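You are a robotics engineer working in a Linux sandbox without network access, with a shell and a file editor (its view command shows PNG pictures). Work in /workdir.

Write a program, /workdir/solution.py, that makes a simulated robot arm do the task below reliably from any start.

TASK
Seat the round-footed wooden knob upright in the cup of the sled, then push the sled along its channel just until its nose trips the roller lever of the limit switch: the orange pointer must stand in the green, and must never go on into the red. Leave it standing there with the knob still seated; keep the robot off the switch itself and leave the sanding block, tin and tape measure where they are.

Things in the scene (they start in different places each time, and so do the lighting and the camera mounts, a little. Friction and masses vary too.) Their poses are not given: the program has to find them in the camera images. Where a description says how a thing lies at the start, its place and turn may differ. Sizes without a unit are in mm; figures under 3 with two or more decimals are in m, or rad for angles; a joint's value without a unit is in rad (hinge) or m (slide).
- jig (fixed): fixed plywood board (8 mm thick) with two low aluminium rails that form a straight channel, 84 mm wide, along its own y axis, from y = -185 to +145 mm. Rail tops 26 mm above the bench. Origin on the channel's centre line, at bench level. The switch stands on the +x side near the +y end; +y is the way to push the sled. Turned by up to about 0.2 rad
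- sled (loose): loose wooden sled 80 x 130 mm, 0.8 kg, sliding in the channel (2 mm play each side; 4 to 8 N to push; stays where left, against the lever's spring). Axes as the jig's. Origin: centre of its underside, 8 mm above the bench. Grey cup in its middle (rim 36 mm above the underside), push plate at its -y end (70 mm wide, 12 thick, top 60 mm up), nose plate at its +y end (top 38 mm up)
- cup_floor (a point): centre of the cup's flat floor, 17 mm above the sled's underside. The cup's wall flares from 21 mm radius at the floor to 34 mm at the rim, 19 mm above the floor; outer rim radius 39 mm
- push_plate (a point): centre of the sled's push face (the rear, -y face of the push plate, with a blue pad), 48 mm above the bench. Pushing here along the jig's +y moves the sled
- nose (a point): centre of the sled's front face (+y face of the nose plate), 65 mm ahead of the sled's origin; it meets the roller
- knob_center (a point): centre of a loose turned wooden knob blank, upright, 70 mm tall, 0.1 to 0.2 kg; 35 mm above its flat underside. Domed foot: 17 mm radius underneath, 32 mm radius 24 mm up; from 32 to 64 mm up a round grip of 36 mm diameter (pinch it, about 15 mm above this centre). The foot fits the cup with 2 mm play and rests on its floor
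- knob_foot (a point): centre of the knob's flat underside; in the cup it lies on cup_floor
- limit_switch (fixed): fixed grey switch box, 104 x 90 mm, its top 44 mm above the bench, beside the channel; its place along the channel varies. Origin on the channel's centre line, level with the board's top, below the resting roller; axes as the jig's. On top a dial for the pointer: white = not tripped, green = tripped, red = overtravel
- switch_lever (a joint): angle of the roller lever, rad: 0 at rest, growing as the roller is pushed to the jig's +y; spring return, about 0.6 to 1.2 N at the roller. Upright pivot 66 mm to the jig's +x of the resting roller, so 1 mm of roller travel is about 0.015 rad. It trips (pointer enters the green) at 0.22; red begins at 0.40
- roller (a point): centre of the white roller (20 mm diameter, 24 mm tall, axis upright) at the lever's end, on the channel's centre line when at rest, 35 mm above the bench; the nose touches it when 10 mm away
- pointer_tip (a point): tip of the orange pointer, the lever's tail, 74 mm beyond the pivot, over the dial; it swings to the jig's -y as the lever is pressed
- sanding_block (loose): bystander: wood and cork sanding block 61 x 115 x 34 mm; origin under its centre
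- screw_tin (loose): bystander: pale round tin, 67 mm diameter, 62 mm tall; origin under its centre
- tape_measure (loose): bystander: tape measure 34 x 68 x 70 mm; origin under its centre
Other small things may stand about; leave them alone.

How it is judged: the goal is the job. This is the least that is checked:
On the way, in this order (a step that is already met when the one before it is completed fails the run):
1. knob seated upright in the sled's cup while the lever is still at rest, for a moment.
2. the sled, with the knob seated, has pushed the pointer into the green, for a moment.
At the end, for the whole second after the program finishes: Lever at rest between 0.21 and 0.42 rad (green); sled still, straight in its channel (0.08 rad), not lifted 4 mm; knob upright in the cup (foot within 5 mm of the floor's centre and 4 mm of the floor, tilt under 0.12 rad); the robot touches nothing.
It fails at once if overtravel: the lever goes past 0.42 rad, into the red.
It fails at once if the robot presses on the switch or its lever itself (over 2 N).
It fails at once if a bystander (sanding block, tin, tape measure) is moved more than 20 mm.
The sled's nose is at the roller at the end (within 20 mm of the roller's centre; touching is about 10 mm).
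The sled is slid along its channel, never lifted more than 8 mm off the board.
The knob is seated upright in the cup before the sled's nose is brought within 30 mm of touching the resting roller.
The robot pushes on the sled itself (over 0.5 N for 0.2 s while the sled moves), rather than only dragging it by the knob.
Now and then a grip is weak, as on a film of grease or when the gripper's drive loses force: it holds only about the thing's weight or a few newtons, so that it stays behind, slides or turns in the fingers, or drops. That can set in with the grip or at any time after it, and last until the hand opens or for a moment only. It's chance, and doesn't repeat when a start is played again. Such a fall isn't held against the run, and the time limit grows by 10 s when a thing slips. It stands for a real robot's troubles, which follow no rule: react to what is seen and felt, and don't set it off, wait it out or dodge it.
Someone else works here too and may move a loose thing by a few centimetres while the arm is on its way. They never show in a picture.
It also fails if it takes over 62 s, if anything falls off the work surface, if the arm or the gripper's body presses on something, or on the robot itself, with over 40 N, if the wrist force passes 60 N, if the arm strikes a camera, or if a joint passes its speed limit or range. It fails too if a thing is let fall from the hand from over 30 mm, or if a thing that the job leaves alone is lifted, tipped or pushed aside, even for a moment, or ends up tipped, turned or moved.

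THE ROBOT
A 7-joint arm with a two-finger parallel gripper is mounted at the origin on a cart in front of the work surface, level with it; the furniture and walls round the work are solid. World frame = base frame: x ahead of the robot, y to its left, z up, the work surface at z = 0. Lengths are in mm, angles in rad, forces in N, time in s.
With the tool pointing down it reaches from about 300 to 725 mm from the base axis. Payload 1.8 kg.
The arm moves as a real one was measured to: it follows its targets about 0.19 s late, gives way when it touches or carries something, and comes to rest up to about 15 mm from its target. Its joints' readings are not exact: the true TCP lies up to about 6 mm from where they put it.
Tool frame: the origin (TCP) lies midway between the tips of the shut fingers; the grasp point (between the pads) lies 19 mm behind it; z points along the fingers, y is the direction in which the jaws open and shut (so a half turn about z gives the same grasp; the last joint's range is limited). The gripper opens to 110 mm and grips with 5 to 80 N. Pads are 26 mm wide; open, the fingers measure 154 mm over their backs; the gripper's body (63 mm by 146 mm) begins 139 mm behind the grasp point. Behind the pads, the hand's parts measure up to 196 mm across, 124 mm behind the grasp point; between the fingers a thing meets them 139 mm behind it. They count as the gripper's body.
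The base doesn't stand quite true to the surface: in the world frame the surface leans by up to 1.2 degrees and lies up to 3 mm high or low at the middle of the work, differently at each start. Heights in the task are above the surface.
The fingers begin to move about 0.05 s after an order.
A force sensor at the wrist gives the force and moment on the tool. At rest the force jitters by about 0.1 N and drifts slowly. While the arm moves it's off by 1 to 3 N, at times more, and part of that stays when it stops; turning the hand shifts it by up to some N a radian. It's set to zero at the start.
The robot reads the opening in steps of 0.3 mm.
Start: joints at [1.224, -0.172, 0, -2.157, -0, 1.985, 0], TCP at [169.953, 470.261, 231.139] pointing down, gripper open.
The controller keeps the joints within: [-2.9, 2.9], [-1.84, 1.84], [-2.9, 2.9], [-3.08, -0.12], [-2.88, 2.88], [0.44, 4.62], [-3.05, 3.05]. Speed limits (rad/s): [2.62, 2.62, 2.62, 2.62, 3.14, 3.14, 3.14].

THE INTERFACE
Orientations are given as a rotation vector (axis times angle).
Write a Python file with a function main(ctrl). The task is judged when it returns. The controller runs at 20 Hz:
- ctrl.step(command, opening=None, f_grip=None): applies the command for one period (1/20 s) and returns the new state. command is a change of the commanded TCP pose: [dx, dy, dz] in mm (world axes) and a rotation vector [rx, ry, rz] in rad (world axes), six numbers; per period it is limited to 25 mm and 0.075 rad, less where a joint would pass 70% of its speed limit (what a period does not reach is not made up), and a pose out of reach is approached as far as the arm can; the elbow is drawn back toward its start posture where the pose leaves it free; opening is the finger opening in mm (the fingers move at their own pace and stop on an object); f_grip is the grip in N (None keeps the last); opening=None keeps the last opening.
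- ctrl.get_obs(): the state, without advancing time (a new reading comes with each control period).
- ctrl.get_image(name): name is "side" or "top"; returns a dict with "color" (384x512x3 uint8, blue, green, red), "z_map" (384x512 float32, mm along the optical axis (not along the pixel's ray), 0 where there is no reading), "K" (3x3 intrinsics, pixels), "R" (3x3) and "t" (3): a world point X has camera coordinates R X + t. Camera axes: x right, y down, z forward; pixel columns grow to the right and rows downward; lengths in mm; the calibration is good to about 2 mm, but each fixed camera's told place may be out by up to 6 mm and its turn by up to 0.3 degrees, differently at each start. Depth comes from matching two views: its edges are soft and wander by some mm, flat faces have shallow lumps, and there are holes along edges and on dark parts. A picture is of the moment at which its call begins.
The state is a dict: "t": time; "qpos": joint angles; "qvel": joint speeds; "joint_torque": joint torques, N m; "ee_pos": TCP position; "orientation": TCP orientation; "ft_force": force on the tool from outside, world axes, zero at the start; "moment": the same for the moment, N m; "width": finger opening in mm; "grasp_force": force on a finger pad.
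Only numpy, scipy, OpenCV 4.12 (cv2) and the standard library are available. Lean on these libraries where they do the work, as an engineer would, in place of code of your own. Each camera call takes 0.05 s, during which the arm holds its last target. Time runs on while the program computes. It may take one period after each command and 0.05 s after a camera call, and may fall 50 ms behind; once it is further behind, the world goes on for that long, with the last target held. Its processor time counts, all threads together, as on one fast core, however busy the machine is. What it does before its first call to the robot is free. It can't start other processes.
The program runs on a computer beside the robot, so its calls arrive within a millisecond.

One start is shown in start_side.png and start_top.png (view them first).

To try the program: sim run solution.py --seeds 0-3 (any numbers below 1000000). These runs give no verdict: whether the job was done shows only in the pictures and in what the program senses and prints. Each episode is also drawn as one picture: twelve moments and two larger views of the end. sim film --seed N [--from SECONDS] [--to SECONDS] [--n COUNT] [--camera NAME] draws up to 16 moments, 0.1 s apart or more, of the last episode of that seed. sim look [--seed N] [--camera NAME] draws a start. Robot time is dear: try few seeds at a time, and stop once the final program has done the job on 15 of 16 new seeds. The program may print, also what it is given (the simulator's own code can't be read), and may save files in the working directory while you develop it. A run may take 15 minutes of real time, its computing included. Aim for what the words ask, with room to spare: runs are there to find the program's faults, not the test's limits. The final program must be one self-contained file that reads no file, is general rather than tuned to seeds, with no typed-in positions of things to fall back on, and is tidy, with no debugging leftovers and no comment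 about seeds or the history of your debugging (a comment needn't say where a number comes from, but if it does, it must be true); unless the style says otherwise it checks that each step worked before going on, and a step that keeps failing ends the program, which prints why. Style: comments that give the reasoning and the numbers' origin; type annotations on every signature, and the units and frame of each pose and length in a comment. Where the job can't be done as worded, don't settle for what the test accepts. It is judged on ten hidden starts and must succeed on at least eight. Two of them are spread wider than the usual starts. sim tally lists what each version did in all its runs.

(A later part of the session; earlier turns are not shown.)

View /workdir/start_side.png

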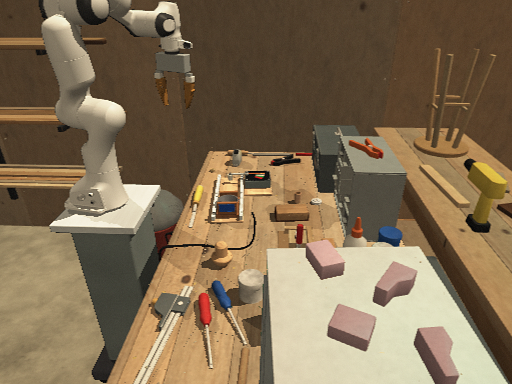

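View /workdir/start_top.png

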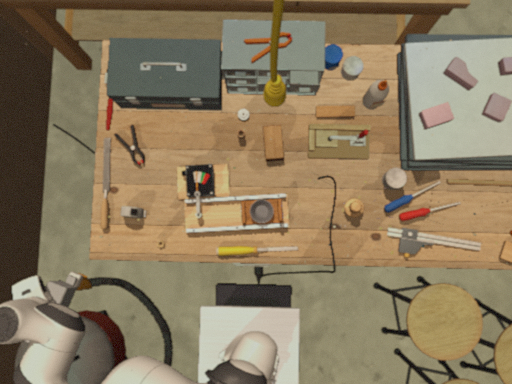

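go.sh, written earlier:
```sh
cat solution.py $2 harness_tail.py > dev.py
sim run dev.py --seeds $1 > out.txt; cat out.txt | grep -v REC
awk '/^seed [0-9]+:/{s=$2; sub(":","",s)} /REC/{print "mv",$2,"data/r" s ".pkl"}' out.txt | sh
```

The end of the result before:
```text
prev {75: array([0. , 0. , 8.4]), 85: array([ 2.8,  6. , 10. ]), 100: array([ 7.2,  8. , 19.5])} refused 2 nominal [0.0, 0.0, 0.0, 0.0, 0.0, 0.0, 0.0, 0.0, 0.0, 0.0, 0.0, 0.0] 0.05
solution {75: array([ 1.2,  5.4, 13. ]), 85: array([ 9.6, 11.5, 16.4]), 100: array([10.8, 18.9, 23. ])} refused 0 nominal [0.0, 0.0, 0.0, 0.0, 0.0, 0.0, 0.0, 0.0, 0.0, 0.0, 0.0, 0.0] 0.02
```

```bash
cd /workdir; sim run solution.py --seeds 108 | grep -v drawn; sim tally | tail -1; sh go.sh 6-7 p_drop.py | grep -v drawn; sim tally | tail -2
```

```text
seed 108: ran (27.57 s, 0.72 s of it while the program computed)
  peaks (forces smoothed over 0.04 s; joint_speed as a share of its limit): {'wrist_N': 5.47, 'joint_speed': 0.58}; upsets: ['knob was moved 27 mm at 3.2 s']
  printed:
    done: the knob is seated and the lever stands at 0.32 rad
1 run
version 12, solution.py as it stands: 1 runs, on seeds 108; peak wrist force 6 N, highest fall 0 mm, largest shift of a thing to be left alone 0 mm
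seed 6: ran (51.24 s, 2.04 s of it while the program computed)
  peaks (forces smoothed over 0.04 s; joint_speed as a share of its limit): {'wrist_N': 5.88, 'joint_speed': 0.58}
  printed:
    DROP at 70 10.275 [ 474.00229948 -145.29637468   90.31984205]
    seating the knob: the knob was dropped
    done: the knob is seated and the lever stands at 0.31 rad
seed 7: ran (51.19 s, 2.94 s of it while the program computed)
  peaks (forces smoothed over 0.04 s; joint_speed as a share of its limit): {'wrist_N': 5.91, 'joint_speed': 0.64}
  printed:
    DROP at 50 10.3167 [ 467.79111627 -133.42233885   88.35127734]
    seating the knob: the knob was dropped
    done: the knob is seated and the lever stands at 0.31 rad
2 run
version 12, solution.py as it stands: 1 runs, on seeds 108; peak wrist force 6 N, highest fall 0 mm, largest shift of a thing to be left alone 0 mm
version 13, dev.py: 2 runs, on seeds 6-7; peak wrist force 6 N, highest fall 33 mm, largest shift of a thing to be left alone 0 mm
```

```bash
cd /workdir; for r in 200-203 204-207 208-211 212-215; do sim run solution.py --seeds $r | grep -vE "drawn|printed:"; done; sim tally | tail -2
python3 - <<'E'
import cv2,glob,numpy as np
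t=[]
for s in range(200,216):
    im=cv2.imread(glob.glob(f'pics/film_*_{s}.png')[0])
    a=cv2.resize(im[675+140:675+300,170:370],None,fx=2.3,fy=2.3,interpolation=cv2.INTER_CUBIC);cv2.putText(a,str(s),(4,18),0,.6,(255,255,255),2);t.append(a)
cv2.imwrite('a.png',np.vstack([np.hstack(t[i:i+4]) for i in range(0,16,4)]))
E
grep -n "print(" solution.py; sed -n '/^class Clutter/,/^def find_raised/p;/def stand_knob_up/,/def behind_plate/p' solution.py
```

View /workdir/a.png

```text
seed 200: ran (24.82 s, 0.92 s of it while the program computed)
  peaks (forces smoothed over 0.04 s; joint_speed as a share of its limit): {'wrist_N': 3.88, 'joint_speed': 0.58}
    done: the knob is seated and the lever stands at 0.33 rad
seed 201: ran (26.17 s, 0.62 s of it while the program computed)
  peaks (forces smoothed over 0.04 s; joint_speed as a share of its limit): {'wrist_N': 5.96, 'joint_speed': 0.58}
    done: the knob is seated and the lever stands at 0.33 rad
seed 202: ran (24.67 s, 0.72 s of it while the program computed)
  peaks (forces smoothed over 0.04 s; joint_speed as a share of its limit): {'wrist_N': 5.31, 'joint_speed': 0.58}
    done: the knob is seated and the lever stands at 0.30 rad
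seed 203: ran (26.12 s, 0.87 s of it while the program computed)
  peaks (forces smoothed over 0.04 s; joint_speed as a share of its limit): {'wrist_N': 8.33, 'joint_speed': 0.58}; upsets: ['knob was moved 23 mm at 3.4 s']
    done: the knob is seated and the lever stands at 0.30 rad
4 run
seed 204: ran (26.44 s, 0.49 s of it while the program computed)
  peaks (forces smoothed over 0.04 s; joint_speed as a share of its limit): {'wrist_N': 6.09, 'joint_speed': 0.58}
    done: the knob is seated and the lever stands at 0.30 rad
seed 205: ran (28.15 s, 1.0 s of it while the program computed)
  peaks (forces smoothed over 0.04 s; joint_speed as a share of its limit): {'wrist_N': 6.38, 'joint_speed': 0.58}; upsets: ['knob was moved 21 mm at 3.2 s']
    done: the knob is seated and the lever stands at 0.32 rad
seed 206: ran (48.62 s, 2.47 s of it while the program computed)
  peaks (forces smoothed over 0.04 s; joint_speed as a share of its limit): {'wrist_N': 5.0, 'joint_speed': 0.59}; upsets: ['knob was moved 22 mm at 3.1 s']
    seating the knob: the knob is not between the fingers
    seating the knob: the fingers missed the knob's grip: 49 mm
    seating the knob: the fingers missed the knob's grip: 1 mm
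    seating the knob: the knob does not stand upright in the cup
    stopped: seating the knob failed 4 times
seed 207: ran (28.19 s, 0.59 s of it while the program computed)
  peaks (forces smoothed over 0.04 s; joint_speed as a share of its limit): {'wrist_N': 5.0, 'joint_speed': 0.57}; upsets: ['knob was moved 16 mm at 2.9 s']
    done: the knob is seated and the lever stands at 0.31 rad
4 run
seed 208: ran (25.3 s, 0.3 s of it while the program computed)
  peaks (forces smoothed over 0.04 s; joint_speed as a share of its limit): {'wrist_N': 5.75, 'joint_speed': 0.58}
    done: the knob is seated and the lever stands at 0.31 rad
seed 209: ran (25.41 s, 0.41 s of it while the program computed)
  peaks (forces smoothed over 0.04 s; joint_speed as a share of its limit): {'wrist_N': 5.12, 'joint_speed': 0.57}
    done: the knob is seated and the lever stands at 0.34 rad
seed 210: ran (27.94 s, 0.49 s of it while the program computed)
  peaks (forces smoothed over 0.04 s; joint_speed as a share of its limit): {'wrist_N': 5.53, 'joint_speed': 0.59}; upsets: ['knob was moved 23 mm at 2.9 s']
    done: the knob is seated and the lever stands at 0.32 rad
seed 211: ran (27.17 s, 0.87 s of it while the program computed)
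  peaks (forces smoothed over 0.04 s; joint_speed as a share of its limit): {'wrist_N': 6.6, 'joint_speed': 0.58}; upsets: ['knob was moved 22 mm at 3.2 s']
    done: the knob is seated and the lever stands at 0.32 rad
4 run
seed 212: ran (24.34 s, 0.54 s of it while the program computed)
  peaks (forces smoothed over 0.04 s; joint_speed as a share of its limit): {'wrist_N': 4.47, 'joint_speed': 0.58}
    done: the knob is seated and the lever stands at 0.32 rad
seed 213: ran (25.32 s, 1.07 s of it while the program computed)
  peaks (forces smoothed over 0.04 s; joint_speed as a share of its limit): {'wrist_N': 5.17, 'joint_speed': 0.58}
    done: the knob is seated and the lever stands at 0.34 rad
seed 214: ran (26.57 s, 1.32 s of it while the program computed)
  peaks (forces smoothed over 0.04 s; joint_speed as a share of its limit): {'wrist_N': 5.66, 'joint_speed': 0.58}; upsets: ['knob was moved 24 mm at 3.7 s']
    done: the knob is seated and the lever stands at 0.33 rad
seed 215: ran (26.83 s, 0.88 s of it while the program computed)
  peaks (forces smoothed over 0.04 s; joint_speed as a share of its limit): {'wrist_N': 4.2, 'joint_speed': 0.57}; upsets: ['knob was moved 25 mm at 3.3 s']
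    done: the knob is seated and the lever stands at 0.33 rad
4 run
version 12, solution.py as it stands: 17 runs, on seeds 108,200-215; peak wrist force 8 N, highest fall 0 mm, largest shift of a thing to be left alone 0 mm
version 13, dev.py: 2 runs, on seeds 6-7; peak wrist force 6 N, highest fall 33 mm, largest shift of a thing to be left alone 0 mm
600:            print(f"{name}: {reason}")
893:        print(f"done: the knob is seated and the lever stands at {angle:.2f} rad")
926:        print(f"stopped: {reason}")
class Clutter:
    """The heights (mm) of what stands on the bench, the knob left out."""
    CELL, HALF = 5.0, 700.0  # mm

    def __init__(self, view: View, knob: Array) -> None:
        size = len(span(self.HALF, self.CELL))
        # Lower than 12 mm are the depth's lumps, higher than 350 mm the arm and the lamp, and
        # the bench begins about 300 mm ahead of the base.
        x, _, z = view.points.T
        points = view.points[(z > 12) & (z < 350) & (x > 280)]
        points = points[np.linalg.norm(points[:, :2] - knob[:2], axis=1) > FOOT_RADIUS + 12]
        heights = np.zeros((size, size), np.float32)
        np.maximum.at(heights, self._cells(points), points[:, 2])
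        self.heights = cv2.medianBlur(heights, 5)  # drops noise and stray points along edges

    def _cells(self, points: Array) -> tuple[Array, ...]:
        cells = np.rint((points[..., :2] - WORK_CENTRE[:2] + self.HALF) / self.CELL)
        return tuple(np.moveaxis(np.clip(cells, 0, 2 * self.HALF / self.CELL).astype(int), -1, 0))

    def highest(self, points: Array, radius: float) -> Array:
        """The greatest height (mm) within `radius` mm of each point."""
        disc = cv2.getStructuringElement(cv2.MORPH_ELLIPSE, (len(span(radius, self.CELL)),) * 2)
        return cv2.dilate(self.heights, disc)[self._cells(points)]

    def room_for_hand(self, pose: HandPose) -> float:
        """The distance (mm) from the open hand and the wrist to the clutter, at `pose` and on
        the way in from hovering. It is capped at AMPLE_ROOM, and negative if they overlap."""
        # The hand's half sizes along the tool's x and y, at distances behind the TCP (mm).
        back = np.arange(0.0, WRIST_DISTANCE + 50 + HOVER, 6)
        stations = (0, 75, 110, 230, 240, 400)
        half_x = np.interp(back, stations, (13, 13, 32, 32, 77, 77))
        half_y = np.interp(back, stations, (OPENING / 2, 77, 77, 77, 77, 77))
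        across = grid(span(1, 0.5), span(1, 0.25)).reshape(-1, 1, 3)
        points = pose.to_parent(across * np.column_stack([half_x, half_y, back]) - back[:, None] * UP)
        radii = np.arange(0.0, AMPLE_ROOM, self.CELL)
        gaps = np.array([np.min(points[..., 2] - self.highest(points, radius)) for radius in radii])
        return float(min(gaps[0], np.hypot(radii, np.maximum(gaps, 0)).min(), AMPLE_ROOM))


def find_raised_wood(view: View, clutter: Clutter) -> Array:
    def stand_knob_up(self, foot: Array, tilt: float, heading: float) -> None:
        """Pinch a toppled knob, turn it upright and put it back where it last stood.

        Its underside is at `foot` (mm), and it is tipped by `tilt` toward `heading` (rad).
        """
        arm = self.arm
        azimuth = np.arctan2(foot[1], foot[0])
        # The last joint's range lets the hand head up to 2.8 rad either way from the base's line.
        heading = azimuth + np.clip((heading - azimuth + np.pi) % (2 * np.pi) - np.pi, -2.8, 2.8)
        knob = Frame(Rotation.from_euler("ZY", [heading, tilt]), foot)
        pinches = []
        # The turn is shared between the hand's lean now and its lean when the knob is upright.
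        for later in np.minimum(tilt, (0.9, 1.05, 1.2, 0.7, 1.4, 1.55)):
            # The fingertips' corners: one 13 mm past the axis, the other 38 mm along it.
            tcp = knob.to_parent(PAD_HALF_WIDTH * np.array([1 - np.cos(later), 0, np.sin(later)]) + 38 * UP)
            if tilt - later < 0.95:  # leaning farther would bring the hand's body near the bench
                pinches.append(HandPose(tcp, heading, later - tilt))
        pinch = self.roomiest(pinches)
        hover = pinch.withdrawn(HOVER)
        arm.move(hover, [at_height(hover.origin, SURVEY_POINT[2])], 250, 4)
        if np.linalg.norm(arm.tool.origin - hover.origin) > 12:
            raise StepFailed("the arm does not reach the fallen knob")
        if not arm.move(pinch, speed=60, stop=arm.bump_guard()):
            arm.unload()  # the fingertips pass close to the bench or the cup's rim
            if np.linalg.norm(arm.tool.origin - pinch.origin) > 10:
                raise StepFailed("the fingers bumped into something on the way to the fallen knob")
        self.close_on_knob(foot)
        # Beyond 1.05 rad the hand comes near the bench, so up to 0.33 rad is left to the flat
        # foot, which rights the knob from about atan(17 / 35) = 0.45 rad.
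        upright = pinch.lean + tilt
        self.set_knob_down(max(min(upright, 1.05), upright - 0.33))

    def set_knob_down(self, lean: float) -> None:
        """Put the held knob where it last stood, with the hand at `lean` rad, and let go."""
        arm = self.arm
        place = self.plan_pinch(lean)
        place = place.at(self.knob - place.rotation.apply(self.held))
        hanging = True
        if np.linalg.norm((place.origin - arm.target.origin)[:2]) > 15:
            arm.rise_to(TRAVEL_HEIGHT)
            arm.move(place.at(at_height(place.origin, TRAVEL_HEIGHT)), within=4, stop=lambda: not arm.holding)
            if not arm.holding:
                raise StepFailed("the knob was dropped")
            hanging = arm.move(place.at(place.origin + 14 * UP), speed=70, within=4, stop=arm.bump_guard(5))
        if hanging:
            arm.feel_down(place.origin[2] - 12)
        else:  # it had slid down in the fingers and has met the bench early
            arm.unload()
        arm.back_out()
        arm.rise_to(KNOB_HEIGHT + 35)

    # ------------------------------------------------------------ pushing the sled

    def behind_plate(self, gap: float, height: float) -> HandPose:
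```

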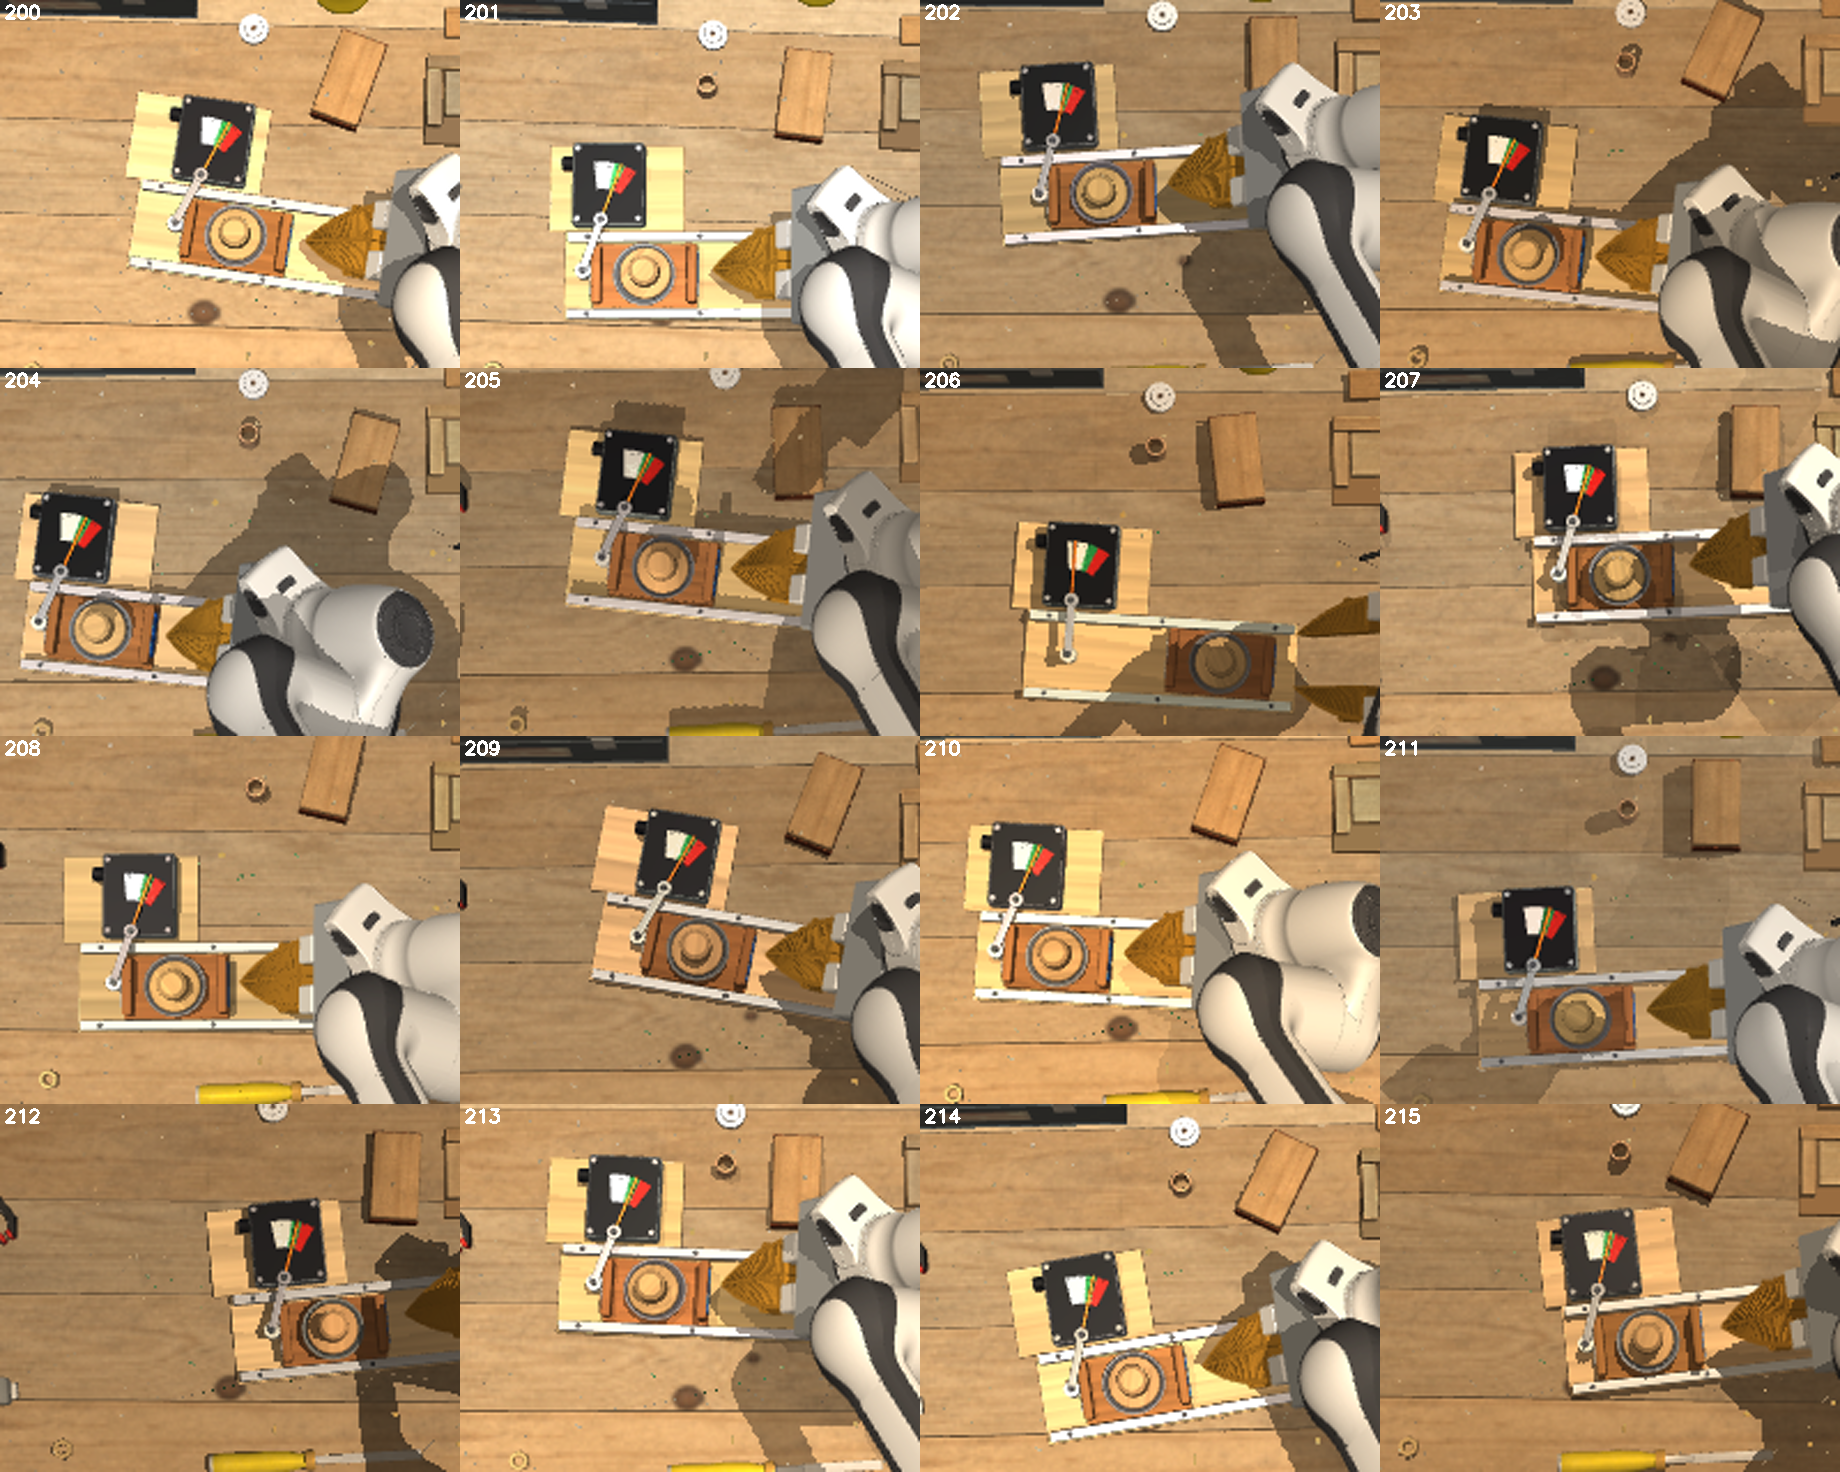

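```bash
cd /workdir; for t in 5.8 8 16 19.5 26 29 35 48; do sim film --seed 206 --camera top --from $t --to $(python3 -c "print($t+.2)") --n 2 | awk -v t=$t '{print t,$2}'; done > films.txt; python3 - <<'E'
import cv2,numpy as np
t=[]
for l in open('films.txt'):
    s,f=l.split();a=cv2.resize(cv2.imread(f)[180:330,270:470],None,fx=2.3,fy=2.3,interpolation=cv2.INTER_CUBIC);cv2.putText(a,s,(4,18),0,.6,(255,255,255),2);t.append(a)
cv2.imwrite('a.png',np.vstack([np.hstack(t[:4]),np.hstack(t[4:])]))
E
sim tally; wc -l solution.py
```

View /workdir/a.png

```text
versions 1-1: 4 runs
version 2, cap.py: 8 runs, on seeds 4-11; peak wrist force 0 N, highest fall 0 mm, largest shift of a thing to be left alone 0 mm
version 3, ex.py: 1 runs, on seeds 0; peak wrist force 1 N, highest fall 0 mm, largest shift of a thing to be left alone 0 mm
version 4, dev.py: 2 runs, on seeds 0-1; peak wrist force 8 N, highest fall 0 mm, largest shift of a thing to be left alone 0 mm
version 5, dev.py: 4 runs, on seeds 2-5; peak wrist force 11 N, highest fall 0 mm, largest shift of a thing to be left alone 0 mm
version 6, dev.py: 8 runs, on seeds 5-12; peak wrist force 9 N, highest fall 0 mm, largest shift of a thing to be left alone 0 mm
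version 7, dev.py: 1 runs, on seeds 11; peak wrist force 10 N, highest fall 0 mm, largest shift of a thing to be left alone 0 mm
version 8, dev.py: 8 runs, on seeds 2-9; peak wrist force 3 N, highest fall 36 mm, largest shift of a thing to be left alone 0 mm
version 9, dev.py: 4 runs, on seeds 2-3,5,8; peak wrist force 17 N, highest fall 44 mm, largest shift of a thing to be left alone 0 mm
version 10, dev.py: 2 runs, on seeds 3-4; peak wrist force 6 N, highest fall 21 mm, largest shift of a thing to be left alone 0 mm
version 11, solution.py: 16 runs, on seeds 100-115; peak wrist force 8 N, highest fall 0 mm, largest shift of a thing to be left alone 2 mm
version 12, solution.py as it stands: 17 runs, on seeds 108,200-215; peak wrist force 8 N, highest fall 0 mm, largest shift of a thing to be left alone 0 mm
version 13, dev.py: 2 runs, on seeds 6-7; peak wrist force 6 N, highest fall 33 mm, largest shift of a thing to be left alone 0 mm
926 solution.py
```

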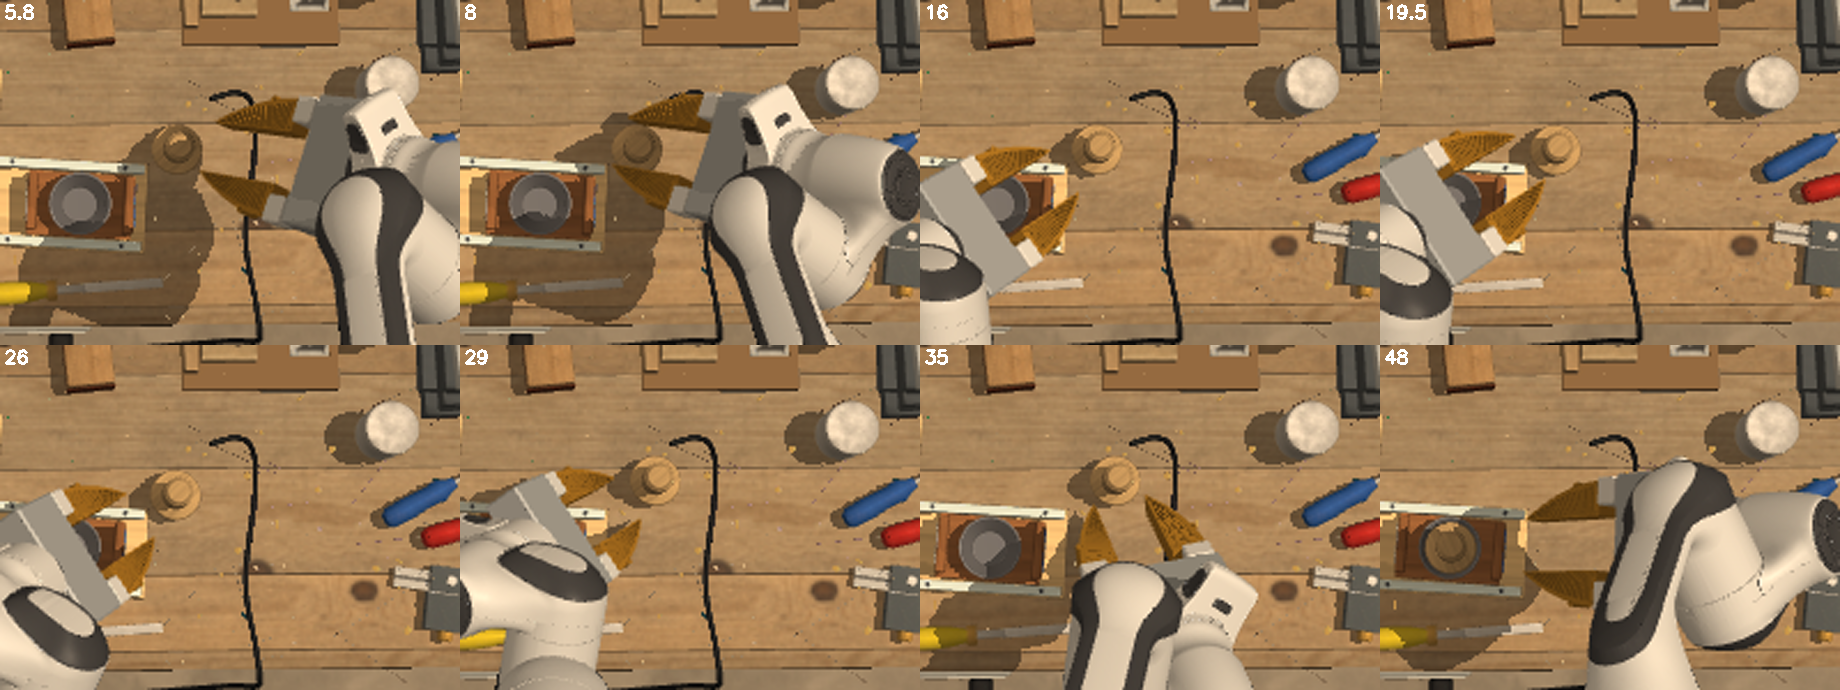

